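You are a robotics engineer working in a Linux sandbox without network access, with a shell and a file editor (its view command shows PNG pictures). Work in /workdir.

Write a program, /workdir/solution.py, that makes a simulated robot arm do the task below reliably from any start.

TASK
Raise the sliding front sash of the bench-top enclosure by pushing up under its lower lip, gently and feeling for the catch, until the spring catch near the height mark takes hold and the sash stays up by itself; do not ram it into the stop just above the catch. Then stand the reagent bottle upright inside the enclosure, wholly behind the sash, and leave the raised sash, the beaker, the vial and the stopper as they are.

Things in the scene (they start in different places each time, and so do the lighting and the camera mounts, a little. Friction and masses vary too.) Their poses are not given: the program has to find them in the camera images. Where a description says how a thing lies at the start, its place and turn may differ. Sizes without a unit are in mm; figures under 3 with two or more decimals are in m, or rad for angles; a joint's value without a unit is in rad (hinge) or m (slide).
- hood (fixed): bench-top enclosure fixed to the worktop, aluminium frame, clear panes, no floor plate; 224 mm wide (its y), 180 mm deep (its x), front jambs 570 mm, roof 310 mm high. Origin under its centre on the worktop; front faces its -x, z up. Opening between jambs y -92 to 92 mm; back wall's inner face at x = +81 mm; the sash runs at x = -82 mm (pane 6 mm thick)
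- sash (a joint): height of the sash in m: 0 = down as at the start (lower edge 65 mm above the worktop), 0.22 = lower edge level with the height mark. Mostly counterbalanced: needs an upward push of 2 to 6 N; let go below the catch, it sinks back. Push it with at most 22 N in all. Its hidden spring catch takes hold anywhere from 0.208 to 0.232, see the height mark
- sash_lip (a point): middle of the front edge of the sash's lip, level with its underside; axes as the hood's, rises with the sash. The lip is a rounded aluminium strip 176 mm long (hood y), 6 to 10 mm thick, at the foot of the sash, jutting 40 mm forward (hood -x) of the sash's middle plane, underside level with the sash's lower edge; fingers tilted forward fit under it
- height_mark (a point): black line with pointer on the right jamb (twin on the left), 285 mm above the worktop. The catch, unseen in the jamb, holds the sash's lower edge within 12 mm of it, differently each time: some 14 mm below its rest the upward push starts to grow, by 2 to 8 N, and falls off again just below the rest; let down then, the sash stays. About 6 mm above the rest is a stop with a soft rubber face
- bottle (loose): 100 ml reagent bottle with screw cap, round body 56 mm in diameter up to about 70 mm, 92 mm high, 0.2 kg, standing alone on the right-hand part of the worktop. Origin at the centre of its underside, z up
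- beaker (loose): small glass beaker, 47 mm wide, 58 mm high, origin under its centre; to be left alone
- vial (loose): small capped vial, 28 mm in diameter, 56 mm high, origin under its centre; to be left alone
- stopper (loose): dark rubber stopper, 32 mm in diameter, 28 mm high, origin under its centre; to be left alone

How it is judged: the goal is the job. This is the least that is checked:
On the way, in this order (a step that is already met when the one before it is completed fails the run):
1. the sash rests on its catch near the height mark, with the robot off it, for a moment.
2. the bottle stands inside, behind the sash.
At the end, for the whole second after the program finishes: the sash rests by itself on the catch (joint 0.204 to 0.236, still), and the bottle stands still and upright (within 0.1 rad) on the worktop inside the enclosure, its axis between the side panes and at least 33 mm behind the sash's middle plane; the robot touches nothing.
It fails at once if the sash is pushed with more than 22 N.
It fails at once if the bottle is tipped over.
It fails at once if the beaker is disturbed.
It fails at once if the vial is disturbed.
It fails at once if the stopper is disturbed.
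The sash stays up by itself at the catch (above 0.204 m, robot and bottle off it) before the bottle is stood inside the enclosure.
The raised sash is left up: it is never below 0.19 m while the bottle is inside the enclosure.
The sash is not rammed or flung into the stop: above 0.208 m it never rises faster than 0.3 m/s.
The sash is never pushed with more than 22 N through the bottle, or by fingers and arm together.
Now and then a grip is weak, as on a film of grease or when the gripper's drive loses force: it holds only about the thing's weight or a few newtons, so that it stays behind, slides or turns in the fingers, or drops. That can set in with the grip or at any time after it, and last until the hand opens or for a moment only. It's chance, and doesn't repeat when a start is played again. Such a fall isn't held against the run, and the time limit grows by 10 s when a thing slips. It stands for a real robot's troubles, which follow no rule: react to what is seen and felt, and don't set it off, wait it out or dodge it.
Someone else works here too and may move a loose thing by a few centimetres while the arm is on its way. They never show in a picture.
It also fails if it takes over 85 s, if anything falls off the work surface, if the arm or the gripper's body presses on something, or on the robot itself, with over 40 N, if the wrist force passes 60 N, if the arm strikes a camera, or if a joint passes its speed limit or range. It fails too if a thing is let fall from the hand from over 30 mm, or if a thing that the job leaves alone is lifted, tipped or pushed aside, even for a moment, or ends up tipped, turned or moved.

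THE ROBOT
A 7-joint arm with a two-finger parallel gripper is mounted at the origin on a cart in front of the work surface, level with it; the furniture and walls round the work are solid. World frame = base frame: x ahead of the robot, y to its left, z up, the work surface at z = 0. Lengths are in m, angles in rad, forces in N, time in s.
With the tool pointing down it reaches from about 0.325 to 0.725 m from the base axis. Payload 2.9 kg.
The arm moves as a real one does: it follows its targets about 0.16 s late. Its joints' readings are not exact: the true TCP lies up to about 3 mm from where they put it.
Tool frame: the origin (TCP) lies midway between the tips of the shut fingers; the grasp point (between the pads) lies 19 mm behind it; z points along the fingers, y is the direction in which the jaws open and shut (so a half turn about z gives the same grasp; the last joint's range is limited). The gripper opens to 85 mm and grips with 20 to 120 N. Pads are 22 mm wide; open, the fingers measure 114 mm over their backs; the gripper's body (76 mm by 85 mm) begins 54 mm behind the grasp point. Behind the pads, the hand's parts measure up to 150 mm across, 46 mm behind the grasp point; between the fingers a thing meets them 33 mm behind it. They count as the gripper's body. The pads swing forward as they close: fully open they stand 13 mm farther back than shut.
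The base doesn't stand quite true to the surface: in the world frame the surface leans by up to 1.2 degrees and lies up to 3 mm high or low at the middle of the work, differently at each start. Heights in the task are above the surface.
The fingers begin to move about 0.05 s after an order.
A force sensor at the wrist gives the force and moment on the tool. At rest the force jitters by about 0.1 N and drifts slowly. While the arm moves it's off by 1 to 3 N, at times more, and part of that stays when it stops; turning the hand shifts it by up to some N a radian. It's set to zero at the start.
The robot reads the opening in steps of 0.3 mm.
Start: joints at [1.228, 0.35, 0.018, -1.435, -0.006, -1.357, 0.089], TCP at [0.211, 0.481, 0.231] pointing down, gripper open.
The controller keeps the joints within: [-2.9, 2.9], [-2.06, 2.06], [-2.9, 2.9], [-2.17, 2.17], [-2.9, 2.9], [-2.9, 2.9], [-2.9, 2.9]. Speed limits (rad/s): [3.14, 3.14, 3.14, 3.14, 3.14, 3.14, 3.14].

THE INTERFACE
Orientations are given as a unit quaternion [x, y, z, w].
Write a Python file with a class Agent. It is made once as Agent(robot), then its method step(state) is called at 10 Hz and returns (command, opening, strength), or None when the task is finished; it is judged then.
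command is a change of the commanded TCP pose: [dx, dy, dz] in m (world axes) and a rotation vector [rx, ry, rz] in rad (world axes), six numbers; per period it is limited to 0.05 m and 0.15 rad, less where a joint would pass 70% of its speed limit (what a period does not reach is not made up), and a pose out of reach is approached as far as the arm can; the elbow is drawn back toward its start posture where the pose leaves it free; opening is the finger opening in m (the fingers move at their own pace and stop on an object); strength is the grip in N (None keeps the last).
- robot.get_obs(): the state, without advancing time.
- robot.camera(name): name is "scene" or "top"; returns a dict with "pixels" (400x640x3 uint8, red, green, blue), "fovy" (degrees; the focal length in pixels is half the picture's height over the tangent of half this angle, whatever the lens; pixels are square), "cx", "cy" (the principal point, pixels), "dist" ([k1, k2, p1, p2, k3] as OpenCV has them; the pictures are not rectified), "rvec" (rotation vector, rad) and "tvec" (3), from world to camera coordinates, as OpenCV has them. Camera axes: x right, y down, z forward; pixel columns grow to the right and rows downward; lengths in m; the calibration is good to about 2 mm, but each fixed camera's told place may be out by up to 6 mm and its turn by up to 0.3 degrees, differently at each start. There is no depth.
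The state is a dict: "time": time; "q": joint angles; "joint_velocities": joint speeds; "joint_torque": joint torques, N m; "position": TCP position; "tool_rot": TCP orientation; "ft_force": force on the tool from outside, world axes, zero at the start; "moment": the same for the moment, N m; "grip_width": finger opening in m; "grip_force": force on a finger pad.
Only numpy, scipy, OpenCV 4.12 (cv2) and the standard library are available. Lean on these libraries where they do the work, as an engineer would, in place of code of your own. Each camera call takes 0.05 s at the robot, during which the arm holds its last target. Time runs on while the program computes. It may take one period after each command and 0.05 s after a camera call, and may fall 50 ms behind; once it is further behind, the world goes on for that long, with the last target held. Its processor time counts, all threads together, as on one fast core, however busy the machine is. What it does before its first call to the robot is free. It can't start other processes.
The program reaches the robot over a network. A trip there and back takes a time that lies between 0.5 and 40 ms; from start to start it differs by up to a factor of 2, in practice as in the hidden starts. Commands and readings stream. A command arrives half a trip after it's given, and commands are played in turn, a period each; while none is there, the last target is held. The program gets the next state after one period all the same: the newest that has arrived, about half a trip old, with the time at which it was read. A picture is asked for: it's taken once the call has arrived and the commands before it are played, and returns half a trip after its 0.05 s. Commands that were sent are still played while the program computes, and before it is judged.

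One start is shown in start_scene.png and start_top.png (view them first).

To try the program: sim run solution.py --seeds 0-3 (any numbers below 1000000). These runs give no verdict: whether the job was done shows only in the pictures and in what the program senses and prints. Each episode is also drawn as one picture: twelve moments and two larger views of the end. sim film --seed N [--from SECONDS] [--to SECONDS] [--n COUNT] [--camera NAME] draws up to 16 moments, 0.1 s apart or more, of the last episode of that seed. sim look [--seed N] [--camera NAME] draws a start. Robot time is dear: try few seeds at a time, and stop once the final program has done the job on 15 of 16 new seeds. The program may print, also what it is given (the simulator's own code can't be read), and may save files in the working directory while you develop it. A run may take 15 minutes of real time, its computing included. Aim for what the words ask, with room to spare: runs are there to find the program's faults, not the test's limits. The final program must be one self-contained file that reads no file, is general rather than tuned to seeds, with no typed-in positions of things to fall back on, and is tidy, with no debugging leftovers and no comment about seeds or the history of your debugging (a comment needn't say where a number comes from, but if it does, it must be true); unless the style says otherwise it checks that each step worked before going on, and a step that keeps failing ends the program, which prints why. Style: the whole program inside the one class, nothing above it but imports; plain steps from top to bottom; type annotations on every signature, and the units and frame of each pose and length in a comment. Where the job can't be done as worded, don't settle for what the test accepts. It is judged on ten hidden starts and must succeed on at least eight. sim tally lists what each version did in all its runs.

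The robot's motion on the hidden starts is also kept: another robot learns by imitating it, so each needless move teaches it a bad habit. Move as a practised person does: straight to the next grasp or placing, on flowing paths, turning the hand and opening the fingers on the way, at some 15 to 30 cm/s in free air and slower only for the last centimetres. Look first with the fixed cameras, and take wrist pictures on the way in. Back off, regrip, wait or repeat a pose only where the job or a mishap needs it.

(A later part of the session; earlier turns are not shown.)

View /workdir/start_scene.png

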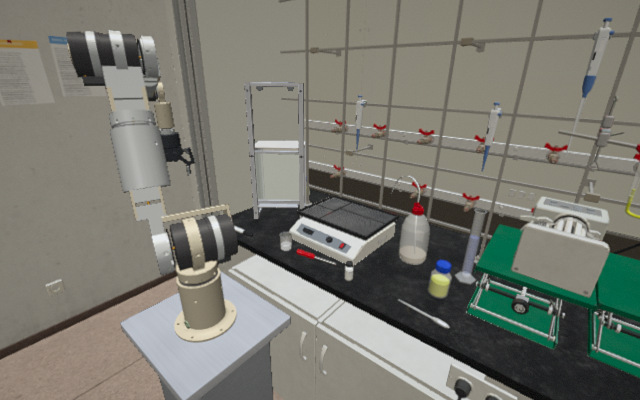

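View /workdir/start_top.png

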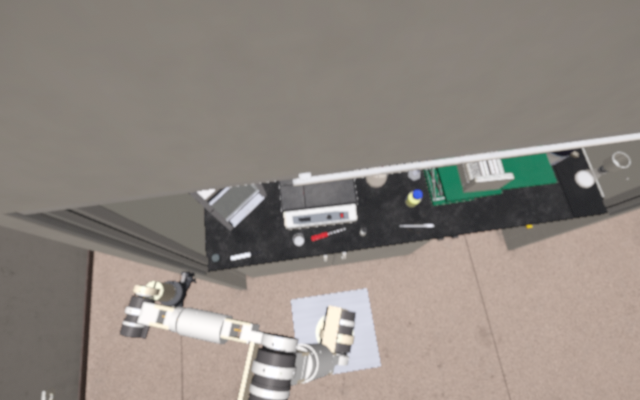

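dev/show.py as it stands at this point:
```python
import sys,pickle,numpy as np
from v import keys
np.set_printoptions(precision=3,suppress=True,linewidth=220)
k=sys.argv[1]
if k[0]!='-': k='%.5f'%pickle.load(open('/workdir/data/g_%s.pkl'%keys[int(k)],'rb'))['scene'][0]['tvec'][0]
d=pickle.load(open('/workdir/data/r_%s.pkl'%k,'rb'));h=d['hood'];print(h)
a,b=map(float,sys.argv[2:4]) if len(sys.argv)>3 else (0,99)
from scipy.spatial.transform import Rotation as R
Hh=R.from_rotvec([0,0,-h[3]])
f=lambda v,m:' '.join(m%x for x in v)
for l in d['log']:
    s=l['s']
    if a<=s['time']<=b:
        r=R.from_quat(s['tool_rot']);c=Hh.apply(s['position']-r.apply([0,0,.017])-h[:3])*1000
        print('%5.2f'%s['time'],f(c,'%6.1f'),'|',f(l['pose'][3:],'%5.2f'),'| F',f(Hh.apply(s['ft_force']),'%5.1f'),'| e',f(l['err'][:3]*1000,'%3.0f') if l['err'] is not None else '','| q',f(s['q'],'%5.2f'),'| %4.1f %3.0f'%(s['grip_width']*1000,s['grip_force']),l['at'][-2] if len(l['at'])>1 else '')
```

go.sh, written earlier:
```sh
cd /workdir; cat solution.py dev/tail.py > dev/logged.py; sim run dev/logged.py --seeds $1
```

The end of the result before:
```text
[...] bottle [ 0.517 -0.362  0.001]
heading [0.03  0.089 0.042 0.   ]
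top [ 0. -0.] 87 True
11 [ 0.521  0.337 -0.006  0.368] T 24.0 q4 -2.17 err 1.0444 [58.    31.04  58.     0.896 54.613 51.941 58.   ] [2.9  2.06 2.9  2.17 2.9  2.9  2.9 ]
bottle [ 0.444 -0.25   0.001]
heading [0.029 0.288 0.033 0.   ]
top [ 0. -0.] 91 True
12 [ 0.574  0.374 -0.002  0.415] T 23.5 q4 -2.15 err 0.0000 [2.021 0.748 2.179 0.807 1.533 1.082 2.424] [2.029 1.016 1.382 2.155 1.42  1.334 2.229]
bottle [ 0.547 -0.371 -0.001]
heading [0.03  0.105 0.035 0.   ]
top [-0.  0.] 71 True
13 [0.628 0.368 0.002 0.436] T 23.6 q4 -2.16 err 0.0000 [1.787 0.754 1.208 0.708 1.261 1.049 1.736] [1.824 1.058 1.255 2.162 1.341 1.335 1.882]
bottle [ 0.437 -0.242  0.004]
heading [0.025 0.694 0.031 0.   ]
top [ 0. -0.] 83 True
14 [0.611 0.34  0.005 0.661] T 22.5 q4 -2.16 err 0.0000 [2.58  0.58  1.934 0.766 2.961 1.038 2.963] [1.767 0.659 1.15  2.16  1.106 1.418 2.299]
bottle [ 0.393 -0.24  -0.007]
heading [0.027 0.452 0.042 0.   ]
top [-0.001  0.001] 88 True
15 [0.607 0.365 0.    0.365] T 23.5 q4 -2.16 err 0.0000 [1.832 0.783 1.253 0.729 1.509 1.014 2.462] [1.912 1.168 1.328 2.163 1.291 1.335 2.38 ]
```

```bash
cd /workdir; sh dev/go.sh 0; cd dev; python3 show.py 0 | cut -c1-150
```

```text
seed 0: ran (22.28 s, 0.12 s of it while the program computed)
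  peaks (forces smoothed over 0.04 s; joint_speed as a share of its limit): {'wrist_N': 18.36, 'joint_speed': 0.73}
  printed:
    no catch [ 5.1  5.4  4.9  4.7  4.9  4.7  4.9  4.6  4.7  5.1  5.   4.6  5.1  5.
      4.8  4.8  4.9  4.7  6.8  9.4 13.1 14.2 15.9]
    release [ 0.03754378  0.83822237 -0.10693374]
    bottle [ 0.44554083 -0.27366177  0.00174622]
    heading [0.03  0.199 0.053 0.   ]
    top [ 0.00018491 -0.00017263] 81 True
    again [ 0.44572573 -0.27383441  0.05774622  0.19918743  0.8       ]
    touched True
    KEY -0.29427
seed 0 drawn, picture: /workdir/pics/film_19_0.png
1 run
[0.598 0.326 0.009 0.349]
 0.00 -311.1  279.6  236.0 |  1.14  1.56 | F   0.0   0.0   0.0 | e   0   0   0 | q  1.23  0.35  0.02 -1.43 -0.01 -1.36  0.09 | 85.5   0 raise_sash:71
 0.33 -310.8  279.7  236.0 |  1.13  1.54 | F  -0.3  -0.3  -0.0 | e   2  -3  -1 | q  1.23  0.35  0.02 -1.43 -0.01 -1.35  0.09 | 79.9   0 raise_sash:71
 0.42 -309.4  279.2  236.4 |  1.11  1.52 | F  -0.3   0.3   0.4 | e   1  -3  -2 | q  1.23  0.35  0.02 -1.44 -0.01 -1.34  0.09 | 66.2   0 raise_sash:71
 0.53 -308.9  275.7  235.5 |  1.07  1.48 | F  -0.6   0.6  -0.7 | e  -0  -1  -1 | q  1.23  0.33  0.01 -1.47 -0.01 -1.32  0.10 | 51.7   0 raise_sash:71
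 0.62 -306.0  269.2  233.8 |  1.02  1.44 | F  -0.3   0.5  -0.2 | e  -2   1  -1 | q  1.23  0.32 -0.01 -1.50 -0.01 -1.28  0.11 | 36.2   0 raise_sash:71
 0.72 -302.7  261.1  230.6 |  0.96  1.38 | F  -0.6   0.2  -0.1 | e  -3   2  -1 | q  1.23  0.29 -0.02 -1.54 -0.01 -1.23  0.13 | 20.2   0 raise_sash:71
 0.82 -298.5  250.0  226.0 |  0.90  1.32 | F  -0.5   0.4   0.3 | e  -3   3  -1 | q  1.24  0.27 -0.04 -1.59 -0.01 -1.17  0.16 |  4.8   0 raise_sash:71
 0.93 -292.6  237.0  220.5 |  0.83  1.26 | F  -0.1  -0.1  -0.6 | e  -3   3  -1 | q  1.24  0.23 -0.07 -1.66 -0.02 -1.09  0.20 |  0.0   0 raise_sash:71
 1.02 -285.9  222.5  214.5 |  0.77  1.20 | F   1.4   0.2   0.1 | e  -3   2  -1 | q  1.25  0.20 -0.10 -1.73 -0.04 -1.00  0.25 |  0.0   0 raise_sash:71
 1.12 -279.0  207.4  207.9 |  0.71  1.14 | F   0.2   0.5   0.1 | e  -3   2  -1 | q  1.27  0.17 -0.13 -1.80 -0.07 -0.91  0.31 |  0.0   0 raise_sash:71
 1.23 -271.9  192.0  201.1 |  0.65  1.08 | F   0.3  -0.1   0.1 | e  -3   2  -1 | q  1.28  0.14 -0.16 -1.87 -0.12 -0.81  0.40 |  0.0   0 raise_sash:71
 1.32 -264.7  176.4  194.3 |  0.60  1.04 | F  -0.5   0.3  -0.1 | e  -3   2  -1 | q  1.31  0.12 -0.19 -1.95 -0.19 -0.72  0.50 |  0.0   0 raise_sash:71
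 1.43 -257.9  161.4  187.6 |  0.57  1.00 | F   0.1  -0.5  -0.9 | e  -3   2  -1 | q  1.33  0.11 -0.23 -2.01 -0.28 -0.63  0.62 |  0.0   0 raise_sash:71
 1.52 -252.2  148.7  181.6 |  0.54  0.98 | F  -0.2   0.2   0.3 | e  -2   2  -2 | q  1.36  0.10 -0.27 -2.07 -0.39 -0.55  0.76 |  0.0   0 raise_sash:71
 1.62 -248.0  138.8  177.6 |  0.51  0.98 | F   0.2  -0.1   0.9 | e  -1   1  -3 | q  1.41  0.10 -0.33 -2.12 -0.48 -0.49  0.88 |  0.0   0 raise_sash:71
 1.73 -244.9  131.6  173.9 |  0.46  0.99 | F   0.2   0.2  -0.2 | e   0  -0  -4 | q  1.47  0.11 -0.40 -2.15 -0.55 -0.45  0.98 |  0.0   0 raise_sash:71
 1.82 -241.8  124.6  169.5 |  0.41  1.00 | F   0.0   0.1   0.3 | e   0  -0  -3 | q  1.51  0.13 -0.45 -2.16 -0.58 -0.42  1.03 |  0.0   0 raise_sash:71
 1.93 -237.3  115.4  164.1 |  0.34  1.00 | F   0.8   0.1   0.2 | e  -0   0  -2 | q  1.52  0.15 -0.48 -2.16 -0.60 -0.41  1.07 |  0.0   0 raise_sash:71
 2.02 -231.7  104.2  156.9 |  0.27  1.00 | F   0.4   0.4  -0.1 | e  -0  -0  -1 | q  1.52  0.18 -0.51 -2.16 -0.60 -0.39  1.11 |  0.0   0 raise_sash:71
 2.12 -225.0   90.0  147.4 |  0.22  1.01 | F  -0.5   0.4   0.4 | e   0  -1  -0 | q  1.51  0.21 -0.53 -2.16 -0.60 -0.38  1.15 |  0.0   0 raise_sash:71
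 2.23 -217.7   74.1  136.3 |  0.18  1.01 | F  -0.5  -0.3   0.5 | e   1  -1   0 | q  1.49  0.25 -0.55 -2.16 -0.60 -0.36  1.19 |  0.0   0 raise_sash:71
 2.33 -210.8   59.3  124.9 |  0.16  1.01 | F   0.7   0.1   0.6 | e   2  -2   0 | q  1.48  0.30 -0.57 -2.16 -0.60 -0.34  1.22 |  0.0   0 raise_sash:71
 2.42 -205.4   46.8  113.4 |  0.15  1.01 | F   0.3  -0.2  -0.3 | e   4  -1   1 | q  1.46  0.34 -0.59 -2.16 -0.59 -0.31  1.25 |  0.0   0 raise_sash:71
 2.52 -200.5   37.2  103.2 |  0.15  1.01 | F  -0.4  -0.4   0.1 | e   4  -0   1 | q  1.45  0.38 -0.60 -2.16 -0.58 -0.28  1.27 |  0.0   0 raise_sash:71
 2.62 -196.1   30.7   94.0 |  0.15  1.01 | F   0.6  -0.9   0.1 | e   2   1   1 | q  1.43  0.42 -0.61 -2.16 -0.57 -0.26  1.28 |  0.0   0 raise_sash:71
 2.73 -192.2   29.5   83.5 |  0.15  0.99 | F   0.4  -0.0  -0.3 | e   1   1   2 | q  1.42  0.45 -0.61 -2.16 -0.56 -0.22  1.28 |  0.0   0 raise_sash:71
 2.83 -187.0   29.3   70.4 |  0.15  0.96 | F  -0.1   0.1   0.5 | e  -0   1   3 | q  1.42  0.50 -0.62 -2.15 -0.55 -0.18  1.28 |  0.0   0 raise_sash:71
 2.92 -179.9   28.0   56.9 |  0.15  0.93 | F   0.7  -0.5  -0.1 | e  -1   2   1 | q  1.43  0.57 -0.65 -2.15 -0.53 -0.12  1.29 |  0.0   0 raise_sash:71
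 3.02 -171.9   27.0   45.5 |  0.15  0.90 | F  -0.2  -0.9   0.5 | e  -1   3   0 | q  1.45  0.64 -0.69 -2.14 -0.49 -0.05  1.29 |  0.0   0 raise_sash:74
 3.12 -163.9   27.0   38.0 |  0.15  0.87 | F   0.2  -0.3  -0.6 | e  -0   3  -0 | q  1.47  0.71 -0.72 -2.13 -0.45  0.00  1.29 |  0.0   0 raise_sash:74
 3.23 -156.4   27.2   34.9 |  0.15  0.84 | F  -0.1  -0.8   0.3 | e   0   3  -1 | q  1.49  0.76 -0.76 -2.12 -0.41  0.05  1.28 |  0.0   0 raise_sash:74
 3.33 -149.3   27.5   33.9 |  0.15  0.81 | F   0.3  -0.9  -0.1 | e   0   3   0 | q  1.51  0.81 -0.79 -2.11 -0.36  0.08  1.26 |  0.0   0 raise_sash:74
 3.42 -142.6   27.9   33.9 |  0.15  0.78 | F  -0.3  -0.2   0.3 | e   0   2   0 | q  1.53  0.85 -0.81 -2.10 -0.31  0.11  1.24 |  0.0   0 raise_sash:74
 3.52 -136.1   28.6   34.8 |  0.15  0.76 | F   0.5  -0.2  -0.4 | e   0   2   0 | q  1.55  0.89 -0.83 -2.10 -0.26  0.14  1.21 |  0.0   0 raise_sash:74
 3.62 -130.1   29.1   36.8 |  0.15  0.75 | F  -0.3  -0.4  -0.8 | e   1   1   0 | q  1.56  0.93 -0.85 -2.09 -0.21  0.16  1.19 |  0.0   0 raise_sash:74
 3.73 -125.2   29.3   40.6 |  0.15  0.75 | F  -0.3  -0.1  -0.2 | e   1   1  -0 | q  1.58  0.95 -0.87 -2.08 -0.17  0.17  1.16 |  0.0   0 raise_sash:78
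 3.83 -122.2   30.0   46.2 |  0.15  0.75 | F   0.4  -0.5   0.6 | e   2   1  -0 | q  1.59  0.95 -0.88 -2.07 -0.13  0.18  1.13 |  0.0   0 raise_sash:78
 3.92 -122.4   29.8   51.7 |  0.15  0.74 | F  -0.9   0.6  -5.5 | e   3   1   1 | q  1.59  0.94 -0.88 -2.07 -0.11  0.16  1.09 |  0.0   2 raise_sash:78
 4.03 -124.1   29.1   61.5 |  0.15  0.73 | F  -0.8   0.7  -6.2 | e   2   2   1 | q  1.60  0.92 -0.89 -2.07 -0.09  0.13  1.06 |  0.0   2 raise_sash:78
 4.12 -124.2   29.1   76.6 |  0.15  0.71 | F  -1.1  -1.7  -6.1 | e   1   1  -1 | q  1.62  0.89 -0.91 -2.07 -0.08  0.11  1.04 |  0.0   3 raise_sash:78
 4.22 -124.2   29.1   92.5 |  0.15  0.70 | F  -0.5  -2.2  -5.6 | e   0   1  -2 | q  1.64  0.86 -0.94 -2.06 -0.05  0.08  1.02 | -0.0   2 raise_sash:78
 4.33 -124.3   29.2  107.9 |  0.15  0.68 | F  -1.2  -2.2  -5.9 | e  -0   1  -2 | q  1.67  0.85 -0.97 -2.06 -0.04  0.06  1.00 | -0.0   3 raise_sash:78
 4.42 -124.5   29.5  122.8 |  0.15  0.66 | F  -1.3  -2.5  -5.8 | e  -0   1  -3 | q  1.70  0.83 -1.00 -2.05 -0.03  0.05  0.98 | -0.0   3 raise_sash:78
 4.53 -124.8   29.9  137.2 |  0.15  0.64 | F  -0.2  -2.2  -6.0 | e   0   0  -3 | q  1.72  0.83 -1.03 -2.05 -0.02  0.03  0.97 | -0.0   3 raise_sash:78
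 4.62 -125.1   30.1  151.4 |  0.15  0.62 | F  -0.3  -2.8  -5.8 | e   0  -0  -3 | q  1.75  0.82 -1.06 -2.05 -0.00  0.02  0.95 | -0.0   3 raise_sash:78
 4.72 -125.4   30.3  165.5 |  0.15  0.60 | F  -0.2  -2.3  -5.8 | e   0  -0  -2 | q  1.78  0.82 -1.10 -2.05  0.01  0.01  0.94 | -0.0   3 raise_sash:78
 4.83 -125.6   30.5  178.7 |  0.15  0.60 | F  -0.2  -2.2  -5.8 | e   0  -0  -2 | q  1.81  0.82 -1.13 -2.04  0.02  0.00  0.94 | -0.0   2 raise_sash:78
 4.92 -125.7   30.6  189.7 |  0.15  0.60 | F  -0.2  -2.4  -4.5 | e   0  -1  -1 | q  1.83  0.82 -1.15 -2.04  0.03 -0.00  0.93 | -0.0   2 raise_sash:78
 5.03 -125.9   30.9  199.2 |  0.15  0.60 | F  -0.3  -2.8  -6.1 | e   0  -1  -2 | q  1.84  0.81 -1.17 -2.03  0.03 -0.02  0.92 | -0.0   3 raise_sash:78
 5.12 -126.0   30.9  210.2 |  0.15  0.60 | F  -1.3  -2.8  -5.9 | e   0  -1  -3 | q  1.86  0.80 -1.19 -2.02  0.03 -0.04  0.91 | -0.0   2 raise_sash:78
 5.22 -126.0   30.9  220.2 |  0.15  0.60 | F  -0.3  -3.6  -4.6 | e   0  -1  -2 | q  1.87  0.78 -1.21 -2.01  0.03 -0.06  0.90 | -0.0   2 raise_sash:80
 5.33 -126.0   31.0  227.0 |  0.15  0.60 | F  -0.7  -3.2  -4.9 | e  -0  -1  -0 | q  1.88  0.77 -1.22 -2.01  0.03 -0.08  0.89 | -0.0   2 raise_sash:80
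 5.42 -126.1   31.1  230.9 |  0.15  0.60 | F  -0.8  -3.2  -4.4 | e   0  -1  -0 | q  1.88  0.76 -1.23 -2.00  0.02 -0.09  0.89 | -0.0   2 raise_sash:80
 5.53 -126.1   31.0  233.5 |  0.15  0.60 | F  -0.6  -3.4  -4.1 | e   0  -1  -1 | q  1.89  0.76 -1.23 -2.00  0.02 -0.10  0.88 | -0.0   2 raise_sash:80
 5.62 -126.2   31.0  235.7 |  0.15  0.60 | F  -0.6  -2.7  -4.4 | e   0  -2  -1 | q  1.89  0.75 -1.23 -2.00  0.02 -0.10  0.88 | -0.0   2 raise_sash:80
 5.72 -126.2   31.0  237.8 |  0.15  0.60 | F  -0.2  -3.1  -4.2 | e   0  -2  -1 | q  1.89  0.75 -1.24 -1.99  0.02 -0.11  0.87 | -0.0   2 raise_sash:80
 5.83 -126.2   30.9  239.9 |  0.15  0.60 | F  -0.3  -2.5  -4.4 | e   0  -2  -1 | q  1.89  0.75 -1.24 -1.99  0.02 -0.11  0.87 | -0.0   2 raise_sash:80
 5.92 -126.2   30.9  241.9 |  0.15  0.60 | F  -0.1  -2.3  -4.1 | e   0  -2  -1 | q  1.90  0.74 -1.24 -1.99  0.02 -0.12  0.86 | -0.0   2 raise_sash:80
 6.03 -126.3   30.8  243.9 |  0.15  0.60 | F  -0.2  -1.6  -4.2 | e   0  -2  -1 | q  1.90  0.74 -1.25 -1.99  0.02 -0.12  0.86 | -0.0   2 raise_sash:80
 6.12 -126.3   30.8  245.9 |  0.15  0.60 | F  -0.3  -1.2  -4.5 | e   0  -2  -1 | q  1.90  0.74 -1.25 -1.98  0.02 -0.13  0.86 | -0.0   2 raise_sash:80
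 6.22 -126.3   30.6  247.9 |  0.15  0.60 | F  -0.5  -1.6  -4.5 | e   0  -2  -1 | q  1.90  0.73 -1.25 -1.98  0.02 -0.13  0.85 | -0.0   2 raise_sash:80
 6.33 -126.3   30.6  249.9 |  0.15  0.60 | F  -0.5  -0.9  -4.1 | e   0  -2  -1 | q  1.90  0.73 -1.26 -1.98  0.02 -0.14  0.85 | -0.0   2 raise_sash:80
 6.42 -126.3   30.6  251.9 |  0.15  0.60 | F  -0.5  -0.5  -4.6 | e   0  -3  -1 | q  1.91  0.73 -1.26 -1.98  0.02 -0.14  0.85 | -0.0   2 raise_sash:80
 6.53 -126.3   30.6  253.9 |  0.15  0.60 | F  -0.5  -0.4  -4.4 | e   0  -3  -1 | q  1.91  0.72 -1.26 -1.97  0.01 -0.15  0.85 |  0.0   2 raise_sash:80
 6.62 -126.4   30.6  255.9 |  0.15  0.60 | F  -0.3   0.1  -4.2 | e   0  -3  -1 | q  1.91  0.72 -1.27 -1.97  0.01 -0.15  0.85 |  0.0   2 raise_sash:80
 6.72 -126.4   30.5  257.9 |  0.15  0.60 | F   0.5   0.1  -4.3 | e   0  -2  -1 | q  1.91  0.72 -1.27 -1.97  0.01 -0.16  0.85 |  0.0   2 raise_sash:80
 6.83 -126.4   30.6  259.9 |  0.15  0.60 | F   0.5   0.1  -4.4 | e   0  -2  -1 | q  1.92  0.72 -1.27 -1.96  0.01 -0.16  0.85 |  0.0   2 raise_sash:80
 6.92 -126.5   30.5  261.9 |  0.15  0.60 | F   0.2   0.5  -4.2 | e   0  -2  -1 | q  1.92  0.71 -1.28 -1.96  0.01 -0.17  0.85 |  0.0   2 raise_sash:80
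 7.03 -126.7   30.4  263.6 |  0.15  0.60 | F   0.4  -0.1  -6.2 | e   0  -2  -1 | q  1.92  0.71 -1.28 -1.96  0.01 -0.17  0.85 |  0.0   2 raise_sash:80
 7.12 -127.3   30.1  264.4 |  0.15  0.60 | F   0.5   0.1  -8.8 | e   1  -1   0 | q  1.92  0.71 -1.28 -1.96  0.00 -0.18  0.85 |  0.0   4 raise_sash:80
 7.22 -127.9   29.8  265.3 |  0.15  0.60 | F  -0.0  -0.1 -12.6 | e   1  -1   1 | q  1.93  0.70 -1.28 -1.96  0.00 -0.19  0.85 |  0.0   5 raise_sash:80
 7.33 -127.9   29.7  267.2 |  0.15  0.60 | F  -0.4  -0.5 -13.6 | e   1  -1   1 | q  1.93  0.70 -1.29 -1.95  0.00 -0.19  0.85 |  0.0   6 raise_sash:80
 7.42 -127.9   29.8  269.3 |  0.15  0.60 | F  -1.4  -0.4 -15.3 | e   1  -1   1 | q  1.93  0.70 -1.29 -1.95 -0.00 -0.20  0.85 |  0.0   7 raise_sash:80
 7.53 -127.9   29.7  271.6 |  0.15  0.60 | F  -1.1  -0.9 -17.2 | e   1  -0   1 | q  1.93  0.70 -1.29 -1.95 -0.00 -0.20  0.85 | -0.0   8 raise_sash:82
 7.62 -127.7   29.8  273.7 |  0.15  0.60 | F  -8.1  -0.4  -9.5 | e   1  -1   1 | q  1.94  0.69 -1.30 -1.95 -0.01 -0.20  0.85 | -0.0   6 raise_sash:82
 7.72 -127.4   30.3  277.7 |  0.15  0.60 | F  -5.0  -1.5  -1.5 | e   0  -1  -3 | q  1.94  0.69 -1.30 -1.94 -0.01 -0.20  0.86 | -0.0   3 raise_sash:82
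 7.83 -127.3   30.3  278.3 |  0.15  0.60 | F  -6.1  -2.3  -3.1 | e  -2  -2  -7 | q  1.94  0.69 -1.30 -1.95 -0.01 -0.20  0.86 | -0.0   3 raise_sash:82
 7.92 -127.6   31.7  277.9 |  0.15  0.60 | F   0.1  -0.5   0.2 | e  -3  -4 -10 | q  1.95  0.70 -1.31 -1.95 -0.01 -0.19  0.87 | -0.0   0 raise_sash:83
 8.03 -130.0   33.3  274.6 |  0.15  0.60 | F  -0.0  -0.2  -0.1 | e  -2  -6  -9 | q  1.95  0.70 -1.31 -1.96 -0.01 -0.18  0.87 |  0.0   0 raise_sash:83
 8.12 -132.5   33.7  271.4 |  0.15  0.61 | F  -0.1  -0.0   0.4 | e  -1  -6  -8 | q  1.96  0.71 -1.31 -1.97 -0.00 -0.18  0.87 |  0.0   0 grasp:105
 8.32 -134.4   33.0  267.5 |  0.15  0.63 | F  -0.2  -0.8   0.8 | e   0  -5  -4 | q  1.96  0.71 -1.30 -1.97 -0.00 -0.18  0.86 |  5.9   0 grasp:105
 8.43 -135.5   32.9  265.1 |  0.15  0.66 | F   0.0   0.1   0.6 | e   0  -5  -2 | q  1.96  0.71 -1.30 -1.97 -0.00 -0.18  0.86 | 20.8   0 grasp:105
 8.53 -139.2   30.5  261.4 |  0.16  0.71 | F   0.1   0.6   0.1 | e   2  -2   1 | q  1.96  0.69 -1.29 -1.98 -0.00 -0.20  0.85 | 35.6   0 grasp:105
 8.62 -144.6   25.2  257.5 |  0.17  0.74 | F  -0.2  -0.9  -0.0 | e   1   1   2 | q  1.96  0.66 -1.29 -1.98 -0.01 -0.22  0.84 | 50.8   0 grasp:105
 8.72 -151.5   18.4  252.8 |  0.19  0.77 | F   0.9  -0.1   0.9 | e   0   3   2 | q  1.96  0.62 -1.28 -1.99 -0.02 -0.25  0.82 | 65.3   0 grasp:105
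 8.82 -158.7    9.4  247.8 |  0.20  0.79 | F   0.1   0.7  -0.7 | e  -1   3   1 | q  1.96  0.57 -1.28 -2.00 -0.03 -0.27  0.79 | 79.0   0 grasp:105
 8.93 -164.7   -3.3  243.1 |  0.22  0.80 | F  -0.5  -0.2   0.8 | e  -2   2  -0 | q  1.95  0.51 -1.27 -2.02 -0.05 -0.28  0.76 | 84.9   0 grasp:105
 9.03 -168.9  -16.3  239.1 |  0.23  0.83 | F  -0.3  -0.6   0.7 | e  -1   0  -1 | q  1.94  0.46 -1.27 -2.04 -0.07 -0.28  0.72 | 84.9   0 grasp:105
 9.12 -171.5  -28.5  235.9 |  0.26  0.85 | F   0.1  -0.0   0.8 | e  -1  -0  -0 | q  1.91  0.42 -1.26 -2.05 -0.08 -0.28  0.69 | 84.9   0 grasp:105
 9.22 -173.1  -42.6  232.7 |  0.28  0.87 | F  -0.4   0.3  -0.3 | e  -1   1   1 | q  1.87  0.36 -1.24 -2.06 -0.10 -0.29  0.64 | 84.9   0 grasp:105
 9.32 -174.4  -60.8  229.4 |  0.29  0.90 | F   0.8   0.2   0.2 | e  -1   3   2 | q  1.81  0.30 -1.20 -2.06 -0.13 -0.30  0.58 | 84.9   0 grasp:105
 9.43 -177.6  -82.8  226.0 |  0.30  0.93 | F   0.5   0.3   1.3 | e  -0   4   2 | q  1.72  0.22 -1.15 -2.07 -0.14 -0.32  0.51 | 84.9   0 grasp:105
 9.53 -183.6 -106.9  223.2 |  0.30  0.96 | F   0.3   0.2  -0.3 | e   1   4   2 | q  1.62  0.15 -1.10 -2.07 -0.15 -0.35  0.41 | 84.9   0 grasp:105
 9.62 -192.8 -131.6  220.6 |  0.31  0.99 | F   1.7  -0.7   0.8 | e   1   4   2 | q  1.52  0.10 -1.05 -2.07 -0.12 -0.39  0.30 | 84.9   0 grasp:105
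 9.72 -206.0 -155.7  216.0 |  0.30  1.01 | F   0.2  -0.3  -0.4 | e   3   5   4 | q  1.44  0.06 -1.02 -2.07 -0.08 -0.43  0.18 | 84.9   0 grasp:105
 9.82 -219.7 -178.7  212.8 |  0.30  1.04 | F   0.8  -0.6   0.2 | e   4   5   4 | q  1.37  0.03 -1.01 -2.06 -0.02 -0.47  0.06 | 84.9   0 grasp:105
< truncated lines 112-119 >
... 194.2 |  0.24  1.04 | F   0.7  -1.1   0.5 | e   3  -0   1 | q  0.69  0.09 -1.07 -1.98  0.53 -0.77 -0.94 | 84.9   0 grasp:105
10.72 -365.7 -367.8  190.7 |  0.23  1.00 | F   0.6  -0.8   0.7 | e   2  -1   0 | q  0.53  0.12 -1.03 -1.98  0.61 -0.81 -1.10 | 84.9   0 grasp:105
10.82 -382.3 -388.5  185.8 |  0.22  0.95 | F   0.1  -1.0   0.3 | e   3  -2   1 | q  0.35  0.15 -0.98 -1.97  0.70 -0.85 -1.26 | 84.9   0 grasp:105
10.93 -396.6 -408.5  180.0 |  0.21  0.90 | F   0.1  -1.2  -0.0 | e   2  -3   1 | q  0.17  0.19 -0.93 -1.96  0.80 -0.90 -1.43 | 84.9   0 grasp:105
11.03 -408.5 -427.9  173.0 |  0.21  0.85 | F  -0.1  -1.1   0.9 | e   1  -5   1 | q -0.00  0.23 -0.88 -1.95  0.90 -0.95 -1.59 | 84.9   0 grasp:105
11.12 -417.7 -447.0  165.1 |  0.20  0.82 | F  -0.5  -0.7   0.6 | e   0  -5   1 | q -0.16  0.28 -0.82 -1.95  1.00 -0.99 -1.74 | 84.9   0 grasp:105
11.22 -425.6 -463.5  156.9 |  0.20  0.80 | F   0.2  -0.0   0.3 | e   1  -4   1 | q -0.29  0.32 -0.78 -1.95  1.08 -1.02 -1.86 | 84.9   0 grasp:105
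11.32 -428.7 -475.5  149.4 |  0.20  0.80 | F  -0.7  -0.4   0.0 | e   2  -3   0 | q -0.39  0.35 -0.73 -1.95  1.14 -1.05 -1.95 | 84.9   0 grasp:105
11.43 -429.2 -483.7  142.7 |  0.20  0.80 | F  -0.3  -1.1  -0.9 | e   3  -2  -0 | q -0.45  0.38 -0.70 -1.95  1.19 -1.06 -2.00 | 84.9   0 grasp:105
11.53 -427.2 -490.0  136.4 |  0.20  0.80 | F  -0.6  -0.5  -0.0 | e   2  -1  -0 | q -0.49  0.40 -0.67 -1.94  1.21 -1.07 -2.04 | 84.9   0 grasp:105
11.62 -421.9 -494.1  128.8 |  0.20  0.80 | F  -0.5  -0.5   0.9 | e   0  -2   0 | q -0.52  0.42 -0.63 -1.94  1.24 -1.06 -2.06 | 84.9   0 grasp:108
11.78 -411.7 -499.4  118.4 |  0.20  0.80 | F  -0.2  -0.7   0.7 | e   1  -2  -4 | q -0.54  0.44 -0.60 -1.94  1.27 -1.04 -2.08 | 84.9   0 grasp:108
11.88 -403.7 -501.7  111.7 |  0.20  0.80 | F  -0.5  -0.6   0.2 | e  -0  -1  -5 | q -0.55  0.46 -0.57 -1.94  1.28 -1.03 -2.09 | 84.9   0 grasp:108
11.97 -395.1 -503.3  103.7 |  0.20  0.80 | F   0.1  -0.8   0.1 | e  -5  -2  -2 | q -0.55  0.47 -0.54 -1.94  1.30 -1.01 -2.10 | 84.9   0 grasp:108
12.07 -386.1 -504.5   95.2 |  0.20  0.80 | F   0.4  -0.1   0.2 | e  -6  -2  -1 | q -0.56  0.49 -0.52 -1.94  1.32 -0.99 -2.11 | 84.9   0 grasp:108
12.18 -376.9 -505.0   86.7 |  0.20  0.80 | F   0.1  -0.3  -0.2 | e  -6  -3  -1 | q -0.56  0.50 -0.49 -1.93  1.34 -0.97 -2.12 | 84.9   0 grasp:108
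12.28 -367.5 -505.1   78.3 |  0.20  0.80 | F   1.2   1.2   0.4 | e  -7  -5  -1 | q -0.57  0.52 -0.46 -1.93  1.36 -0.95 -2.13 | 84.9   0 grasp:108
12.38 -361.6 -507.5   69.8 |  0.20  0.80 | F  -0.1  -0.0   0.0 | e  -6  -3  -1 | q -0.58  0.54 -0.44 -1.93  1.37 -0.92 -2.14 | 84.9   0 grasp:108
12.47 -355.6 -509.2   61.9 |  0.20  0.80 | F   0.1   0.2   0.6 | e  -4  -2  -1 | q -0.59  0.55 -0.41 -1.93  1.39 -0.91 -2.16 | 84.9   0 grasp:108
12.57 -351.1 -510.6   55.8 |  0.20  0.80 | F   0.6   0.3   0.1 | e  -2  -1  -2 | q -0.60  0.56 -0.39 -1.93  1.40 -0.89 -2.16 | 84.9   0 grasp:109
12.68 -348.7 -511.4   52.4 |  0.20  0.80 | F   0.1  -0.2  -0.1 | e  -1   0  -3 | q -0.60  0.57 -0.38 -1.93  1.40 -0.88 -2.17 | 84.9   0 grasp:111
12.78 -347.6 -512.3   51.1 |  0.20  0.80 | F   0.3  -0.1   0.2 | e  -1   1  -3 | q -0.61  0.57 -0.36 -1.93  1.40 -0.87 -2.17 | 79.3   0 grasp:111
12.88 -346.8 -513.2   50.2 |  0.20  0.80 | F   0.1  -0.0   0.4 | e  -2   1  -2 | q -0.62  0.57 -0.35 -1.93  1.40 -0.86 -2.17 | 65.9   0 grasp:111
12.97 -345.9 -513.3   49.9 |  0.20  0.80 | F   2.5   1.3   2.3 | e  -3   1  -2 | q -0.63  0.57 -0.34 -1.93  1.40 -0.86 -2.16 | 52.9  63 grasp:111
13.07 -345.9 -513.3   49.8 |  0.20  0.80 | F   0.8   1.2   3.1 | e  -3   1  -2 | q -0.64  0.56 -0.33 -1.93  1.39 -0.86 -2.16 | 52.9  62 grasp:111
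13.18 -346.2 -513.0   49.8 |  0.20  0.80 | F   1.7   0.0   1.1 | e  -2   1  -2 | q -0.64  0.56 -0.32 -1.93  1.39 -0.85 -2.16 | 52.9  63 carry:118
13.28 -347.3 -512.6   49.9 |  0.20  0.80 | F   0.2  -0.3  -1.9 | e  -1   1  -2 | q -0.65  0.55 -0.31 -1.93  1.38 -0.84 -2.16 | 52.9  63 carry:118
13.38 -348.2 -512.3   52.5 |  0.20  0.80 | F  -0.0   0.0  -2.0 | e  -0   1  -3 | q -0.65  0.54 -0.31 -1.93  1.37 -0.84 -2.15 | 52.9  63 carry:118
13.47 -348.1 -511.7   57.8 |  0.20  0.80 | F  -0.2   0.2  -1.9 | e  -0   1  -3 | q -0.66  0.53 -0.30 -1.93  1.36 -0.84 -2.13 | 52.9  63 carry:118
13.57 -349.3 -511.1   66.7 |  0.20  0.80 | F   0.1  -0.3  -2.3 | e   1   0  -5 | q -0.65  0.51 -0.30 -1.93  1.33 -0.84 -2.10 | 52.9  63 carry:118
13.68 -350.7 -510.0   79.2 |  0.20  0.80 | F   0.3   0.4  -2.2 | e   3   0  -3 | q -0.65  0.48 -0.30 -1.93  1.29 -0.84 -2.05 | 52.9  63 carry:118
13.78 -350.6 -509.8   97.8 |  0.20  0.80 | F  -0.2  -0.5  -1.2 | e   3   1  -3 | q -0.64  0.43 -0.31 -1.93  1.25 -0.85 -1.99 | 52.9  63 carry:118
13.88 -349.4 -508.4  119.1 |  0.20  0.80 | F  -0.4   0.1  -1.6 | e   2   1  -2 | q -0.62  0.39 -0.31 -1.91  1.19 -0.85 -1.92 | 52.9  63 carry:118
13.97 -347.4 -505.5  138.8 |  0.21  0.80 | F  -0.9  -0.0   0.4 | e   1  -0   1 | q -0.60  0.35 -0.31 -1.91  1.15 -0.86 -1.85 | 52.9  63 carry:118
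14.07 -344.6 -501.1  154.9 |  0.22  0.80 | F   1.8   0.7  -0.4 | e   0  -2   2 | q -0.59  0.31 -0.31 -1.90  1.11 -0.87 -1.79 | 52.9  63 carry:118
14.18 -343.8 -497.6  167.5 |  0.24  0.80 | F  -0.2  -0.0  -1.1 | e   1  -1   2 | q -0.58  0.28 -0.31 -1.90  1.07 -0.87 -1.74 | 52.9  63 carry:118
14.28 -340.3 -491.6  178.5 |  0.27  0.80 | F  -1.4  -1.1  -2.0 | e   3   1   2 | q -0.57  0.25 -0.30 -1.90  1.04 -0.87 -1.70 | 52.9  63 carry:118
14.38 -328.0 -480.6  189.2 |  0.30  0.80 | F  -0.6  -1.4  -1.5 | e  -0   0  -0 | q -0.54  0.22 -0.28 -1.90  1.02 -0.86 -1.66 | 52.9  63 carry:118
14.47 -312.3 -466.1  197.7 |  0.33  0.80 | F   0.1  -0.3  -1.0 | e  -2   0  -1 | q -0.51  0.20 -0.26 -1.90  0.99 -0.85 -1.62 | 52.9  63 carry:118
14.57 -296.6 -449.5  202.8 |  0.36  0.80 | F  -0.1  -0.6  -1.2 | e  -3   1  -1 | q -0.48  0.18 -0.23 -1.91  0.97 -0.83 -1.58 | 52.9  63 carry:118
14.68 -280.2 -431.8  206.1 |  0.39  0.80 | F   0.1  -0.2  -1.7 | e  -3   0  -1 | q -0.45  0.16 -0.21 -1.91  0.96 -0.81 -1.55 | 52.9  63 carry:118
14.78 -263.7 -412.5  208.5 |  0.42  0.80 | F   0.4  -0.8  -0.5 | e  -3  -2  -1 | q -0.41  0.15 -0.18 -1.92  0.95 -0.80 -1.52 | 52.9  63 carry:118
14.88 -249.3 -393.2  210.1 |  0.45  0.80 | F  -0.1  -1.2  -2.3 | e  -1  -3  -1 | q -0.38  0.14 -0.16 -1.92  0.93 -0.78 -1.49 | 52.9  63 carry:118
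14.97 -236.1 -373.9  211.6 |  0.47  0.80 | F  -0.1   0.3  -1.7 | e  -1  -3  -1 | q -0.35  0.13 -0.13 -1.93  0.92 -0.77 -1.47 | 52.9  63 carry:118
15.07 -224.3 -353.7  212.9 |  0.50  0.80 | F   0.0   0.3  -1.0 | e  -0  -2  -1 | q -0.32  0.11 -0.11 -1.94  0.91 -0.75 -1.44 | 52.9  63 carry:118
15.18 -213.9 -332.8  213.8 |  0.53  0.80 | F   0.4   0.3  -1.3 | e  -0  -2  -1 | q -0.29  0.10 -0.09 -1.95  0.90 -0.73 -1.42 | 52.9  63 carry:118
15.28 -204.8 -311.1  214.5 |  0.56  0.80 | F   0.4  -0.3  -1.9 | e   0  -2  -1 | q -0.25  0.09 -0.07 -1.97  0.89 -0.71 -1.39 | 52.9  63 carry:118
15.38 -197.2 -288.8  215.0 |  0.59  0.80 | F   0.4  -1.0  -1.2 | e   0  -2  -1 | q -0.22  0.07 -0.04 -1.98  0.88 -0.69 -1.37 | 52.9  63 carry:118
15.47 -190.8 -266.1  215.3 |  0.61  0.80 | F   0.1  -0.4  -1.4 | e   0  -2  -0 | q -0.19  0.06 -0.02 -1.99  0.88 -0.67 -1.34 | 52.9  63 carry:118
15.57 -185.6 -243.0  215.3 |  0.63  0.80 | F  -0.3  -0.9  -1.2 | e   0  -1  -0 | q -0.15  0.04 -0.00 -2.01  0.87 -0.65 -1.32 | 52.9  63 carry:118
15.68 -181.0 -219.6  214.9 |  0.64  0.80 | F   1.0  -0.6  -1.7 | e   0  -1  -0 | q -0.12  0.03  0.02 -2.03  0.86 -0.63 -1.29 | 52.9  63 carry:118
15.78 -176.9 -196.4  213.9 |  0.64  0.81 | F   0.6   0.4  -1.6 | e  -0  -1   0 | q -0.08  0.02  0.04 -2.04  0.85 -0.60 -1.25 | 52.9  63 carry:118
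15.88 -173.4 -175.2  212.3 |  0.64  0.83 | F   0.5  -0.0  -1.8 | e  -0   1   0 | q -0.04  0.01  0.06 -2.06  0.83 -0.56 -1.20 | 52.9  63 carry:118
15.97 -170.3 -155.2  209.9 |  0.63  0.84 | F   0.3   0.1  -1.8 | e   0   1   1 | q  0.01  0.00  0.08 -2.07  0.79 -0.53 -1.13 | 52.9  63 carry:118
16.07 -167.3 -134.9  206.4 |  0.61  0.86 | F   0.5  -0.7  -1.1 | e   0   1   2 | q  0.05 -0.00  0.11 -2.08  0.72 -0.48 -1.02 | 52.9  63 carry:118
16.18 -164.5 -113.8  201.3 |  0.57  0.87 | F  -0.0  -0.2  -1.3 | e   0   3   3 | q  0.11 -0.01  0.14 -2.10  0.63 -0.43 -0.86 | 52.9  63 carry:118
16.27 -162.3  -92.0  196.5 |  0.53  0.87 | F   0.2  -0.8  -2.3 | e   1   5   2 | q  0.17 -0.01  0.17 -2.12  0.50 -0.37 -0.67 | 52.9  63 carry:118
16.38 -159.8  -76.0  192.4 |  0.50  0.86 | F  -0.4  -0.8  -1.5 | e  -1  11  -1 | q  0.24  0.00  0.17 -2.14  0.35 -0.32 -0.46 | 52.9  63 carry:118
16.48 -156.7  -62.6  186.7 |  0.46  0.85 | F   0.1   0.2  -1.3 | e  -3  18  -3 | q  0.37  0.02  0.11 -2.16  0.19 -0.27 -0.25 | 52.9  63 carry:118
16.57 -152.1  -52.6  179.8 |  0.43  0.82 | F  -0.4   0.0  -1.4 | e  -5  25  -6 | q  0.53  0.06 -0.01 -2.16  0.03 -0.21 -0.03 | 52.9  63 carry:118
16.68 -145.8  -43.4  170.8 |  0.41  0.81 | F   0.6   0.7  -0.1 | e  -6  29  -6 | q  0.72  0.12 -0.16 -2.16 -0.12 -0.15  0.18 | 52.9  63 carry:118
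16.77 -141.5  -35.6  157.5 |  0.39  0.80 | F  -0.9   0.3  -2.2 | e  -2  30  -1 | q  0.89  0.19 -0.32 -2.16 -0.22 -0.09  0.35 | 52.9  63 carry:118
16.88 -134.7  -29.1  148.8 |  0.37  0.80 | F   0.2  -0.3  -1.5 | e   0  28  -1 | q  1.03  0.26 -0.45 -2.15 -0.24 -0.03  0.43 | 52.9  63 carry:118
16.98 -125.5  -23.7  143.3 |  0.36  0.80 | F  -0.6   0.1  -1.4 | e   0  23  -2 | q  1.10  0.32 -0.52 -2.13 -0.24  0.01  0.47 | 52.9  63 carry:118
17.07 -113.6  -19.7  137.0 |  0.35  0.80 | F  -0.1  -0.7  -0.8 | e  -2  19  -2 | q  1.13  0.38 -0.55 -2.10 -0.20  0.02  0.49 | 52.9  63 carry:118
17.18  -97.6  -16.4  129.6 |  0.35  0.80 | F  -0.7   1.0  -1.2 | e  -3  16  -3 | q  1.13  0.44 -0.55 -2.07 -0.17  0.04  0.49 | 52.9  63 carry:118
17.27  -78.2  -14.8  121.8 |  0.35  0.80 | F   0.3  -0.5  -1.3 | e  -3  14  -5 | q  1.10  0.49 -0.53 -2.02 -0.15  0.04  0.49 | 52.9  63 carry:118
17.38  -59.4  -12.7  113.2 |  0.35  0.80 | F   0.2  -0.3  -2.2 | e  -0  13  -6 | q  1.06  0.53 -0.50 -1.98 -0.13  0.05  0.48 | 52.9  63 carry:118
17.48  -44.4  -11.5  104.3 |  0.35  0.80 | F   1.3   0.2  -2.3 | e   2  13  -5 | q  1.02  0.57 -0.47 -1.94 -0.12  0.05  0.46 | 52.9  63 carry:118
17.57  -34.1  -11.4   95.8 |  0.35  0.80 | F   0.4   0.6  -2.5 | e   2  13  -5 | q  1.00  0.60 -0.46 -1.92 -0.10  0.06  0.45 | 52.9  63 set_down:123
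17.68  -27.6  -12.2   88.9 |  0.35  0.80 | F   0.1   0.5  -1.9 | e   0  13  -5 | q  0.99  0.62 -0.45 -1.90 -0.08  0.07  0.44 | 52.9  63 set_down:123
17.77  -24.9  -11.7   83.9 |  0.35  0.80 | F   0.0  -0.0  -1.8 | e  -1  12  -5 | q  0.98  0.63 -0.44 -1.89 -0.06  0.08  0.42 | 52.9  63 set_down:123
17.88  -23.8   -8.2   80.1 |  0.35  0.80 | F   0.5   0.1  -1.9 | e  -1   8  -4 | q  0.99  0.64 -0.44 -1.89 -0.05  0.08  0.41 | 52.9  63 set_down:123
17.98  -23.7   -4.8   76.8 |  0.35  0.80 | F   0.0   0.1  -1.2 | e   0   5  -4 | q  0.99  0.65 -0.44 -1.89 -0.03  0.09  0.39 | 52.9  63 set_down:123
18.07  -23.7   -1.7   73.6 |  0.35  0.80 | F   0.4   1.4  -1.4 | e   1   2  -4 | q  0.99  0.65 -0.43 -1.89 -0.02  0.09  0.38 | 52.9  63 set_down:123
18.18  -23.4   -3.8   70.6 |  0.35  0.80 | F   0.1  -0.4  -2.0 | e   0   4  -3 | q  0.98  0.66 -0.43 -1.89 -0.00  0.10  0.37 | 52.9  63 set_down:123
18.27  -23.1   -4.9   67.6 |  0.35  0.80 | F   0.0  -0.3  -1.6 | e  -1   5  -3 | q  0.98  0.67 -0.43 -1.89  0.01  0.10  0.35 | 52.9  63 set_down:123
18.38  -23.0   -5.7   64.6 |  0.35  0.80 | F   0.2  -0.2  -1.1 | e  -1   6  -3 | q  0.97  0.67 -0.42 -1.89  0.03  0.11  0.34 | 52.9  63 set_down:123
18.48  -22.8   -6.2   61.6 |  0.35  0.80 | F   0.3  -0.3  -1.5 | e  -1   6  -3 | q  0.97  0.67 -0.42 -1.89  0.04  0.11  0.33 | 52.9  63 set_down:123
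18.57  -22.8   -6.4   58.6 |  0.35  0.80 | F   0.0  -0.0  -1.2 | e  -1   6  -4 | q  0.97  0.68 -0.41 -1.89  0.05  0.12  0.31 | 52.9  63 set_down:123
18.68  -22.5   -6.6   56.1 |  0.35  0.80 | F  -2.9  -0.5   4.8 | e  -2   6  -4 | q  0.96  0.68 -0.41 -1.89  0.06  0.13  0.30 | 52.9  64 job:59
18.77  -21.4   -6.6   56.2 |  0.35  0.80 | F  -7.2  -0.1   9.9 | e  -3   6  -7 | q  0.96  0.69 -0.41 -1.88  0.07  0.13  0.29 | 52.9  64 job:61
18.88  -21.9   -6.6   55.2 |  0.35  0.80 | F   0.0   0.1  -0.6 | e  -2   6  -5 | q  0.96  0.69 -0.41 -1.88  0.08  0.12  0.28 | 58.8   0 job:61
18.98  -22.5   -6.6   56.1 |  0.35  0.80 | F  -0.2  -0.3   0.3 | e  -2   6  -0 | q  0.96  0.68 -0.41 -1.88  0.09  0.12  0.27 | 72.8   0 job:61
19.07  -22.6   -6.8   57.6 |  0.35  0.80 | F   0.0  -0.5   0.1 | e  -2   6  -2 | q  0.96  0.68 -0.40 -1.88  0.10  0.11  0.26 | 74.0   0 job:62
19.18  -22.9   -6.8   58.8 |  0.35  0.80 | F   0.1   0.2   0.4 | e  -1   7  -3 | q  0.96  0.67 -0.40 -1.88  0.11  0.11  0.25 | 74.0   0 job:62
19.27  -23.4   -6.8   60.6 |  0.35  0.80 | F  -0.1  -0.1  -0.1 | e  -2   7  -4 | q  0.96  0.67 -0.40 -1.88  0.12  0.11  0.24 | 74.0   0 job:62
19.38  -25.3   -7.6   65.6 |  0.35  0.80 | F   0.3  -0.0  -0.3 | e  -3   7  -7 | q  0.97  0.66 -0.41 -1.88  0.13  0.10  0.23 | 74.0   0 job:62
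19.48  -33.9   -7.6   71.0 |  0.35  0.80 | F   0.1  -0.2  -0.2 | e  -1   8  -7 | q  0.99  0.64 -0.43 -1.90  0.15  0.09  0.23 | 74.0   0 job:62
19.57  -45.8   -5.2   79.0 |  0.35  0.80 | F   0.6  -0.3   0.2 | e   1   6  -7 | q  1.03  0.62 -0.46 -1.92  0.16  0.08  0.22 | 74.0   0 job:62
19.68  -59.4   -3.7   89.4 |  0.35  0.80 | F   0.1   0.3  -0.3 | e   1   4  -7 | q  1.07  0.59 -0.49 -1.95  0.18  0.07  0.21 | 74.0   0 job:62
19.77  -74.0   -2.5  100.3 |  0.35  0.80 | F   0.2  -0.2   0.4 | e   0   3  -6 | q  1.13  0.56 -0.54 -1.98  0.19  0.06  0.21 | 74.0   0 job:62
19.88  -88.2   -0.5  110.8 |  0.35  0.80 | F  -0.9  -0.6  -0.2 | e   0   0  -4 | q  1.19  0.53 -0.59 -2.00  0.21  0.04  0.21 | 74.0   0 job:62
19.98 -100.6    3.9  119.1 |  0.35  0.81 | F  -0.8   0.9   0.5 | e   1  -4  -3 | q  1.25  0.51 -0.63 -2.02  0.22  0.02  0.21 | 74.0   0 job:62
20.07 -109.5    3.4  125.3 |  0.35  0.83 | F   0.3  -0.2  -0.0 | e   0  -4  -1 | q  1.29  0.49 -0.67 -2.03  0.23  0.01  0.21 | 74.0   0 job:62
20.18 -116.8    3.0  130.3 |  0.35  0.86 | F   0.0  -0.5   0.6 | e   1  -3  -1 | q  1.33  0.48 -0.70 -2.03  0.23 -0.01  0.21 | 74.0   0 job:62
20.27 -125.1    2.4  136.3 |  0.35  0.88 | F   0.6  -0.7   0.0 | e   3  -2  -2 | q  1.37  0.47 -0.73 -2.03  0.23 -0.05  0.22 | 74.0   0 job:62
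20.38 -136.1    1.3  143.5 |  0.35  0.90 | F   0.5  -0.5   0.1 | e   3  -0  -2 | q  1.42  0.45 -0.78 -2.03  0.23 -0.10  0.23 | 74.0   0 job:62
20.48 -147.8    0.9  151.3 |  0.35  0.91 | F  -0.1  -0.2   0.6 | e   3  -0  -1 | q  1.48  0.43 -0.83 -2.03  0.22 -0.16  0.24 | 74.0   0 job:62
20.57 -158.1    0.8  157.9 |  0.35  0.91 | F   0.0  -0.2   0.5 | e   2  -0   2 | q  1.53  0.41 -0.88 -2.03  0.21 -0.20  0.25 | 74.0   0 job:62
20.68 -165.3    0.2  162.5 |  0.35  0.91 | F   0.3  -0.2   0.1 | e   1   0   3 | q  1.57  0.40 -0.91 -2.03  0.20 -0.23  0.26 | 74.0   0 job:63
20.77 -169.2   -0.8  165.0 |  0.35  0.91 | F  -0.4  -0.2   0.5 | e   0   1   4 | q  1.59  0.39 -0.93 -2.03  0.20 -0.25  0.27 | 74.0   0 job:63
20.88 -169.9   -1.7  166.8 |  0.35  0.91 | F   0.1  -0.3   0.5 | e   0   1   4 | q  1.60  0.39 -0.94 -2.03  0.19 -0.26  0.27 | 74.0   0
```

View /workdir/pics/film_19_0.png

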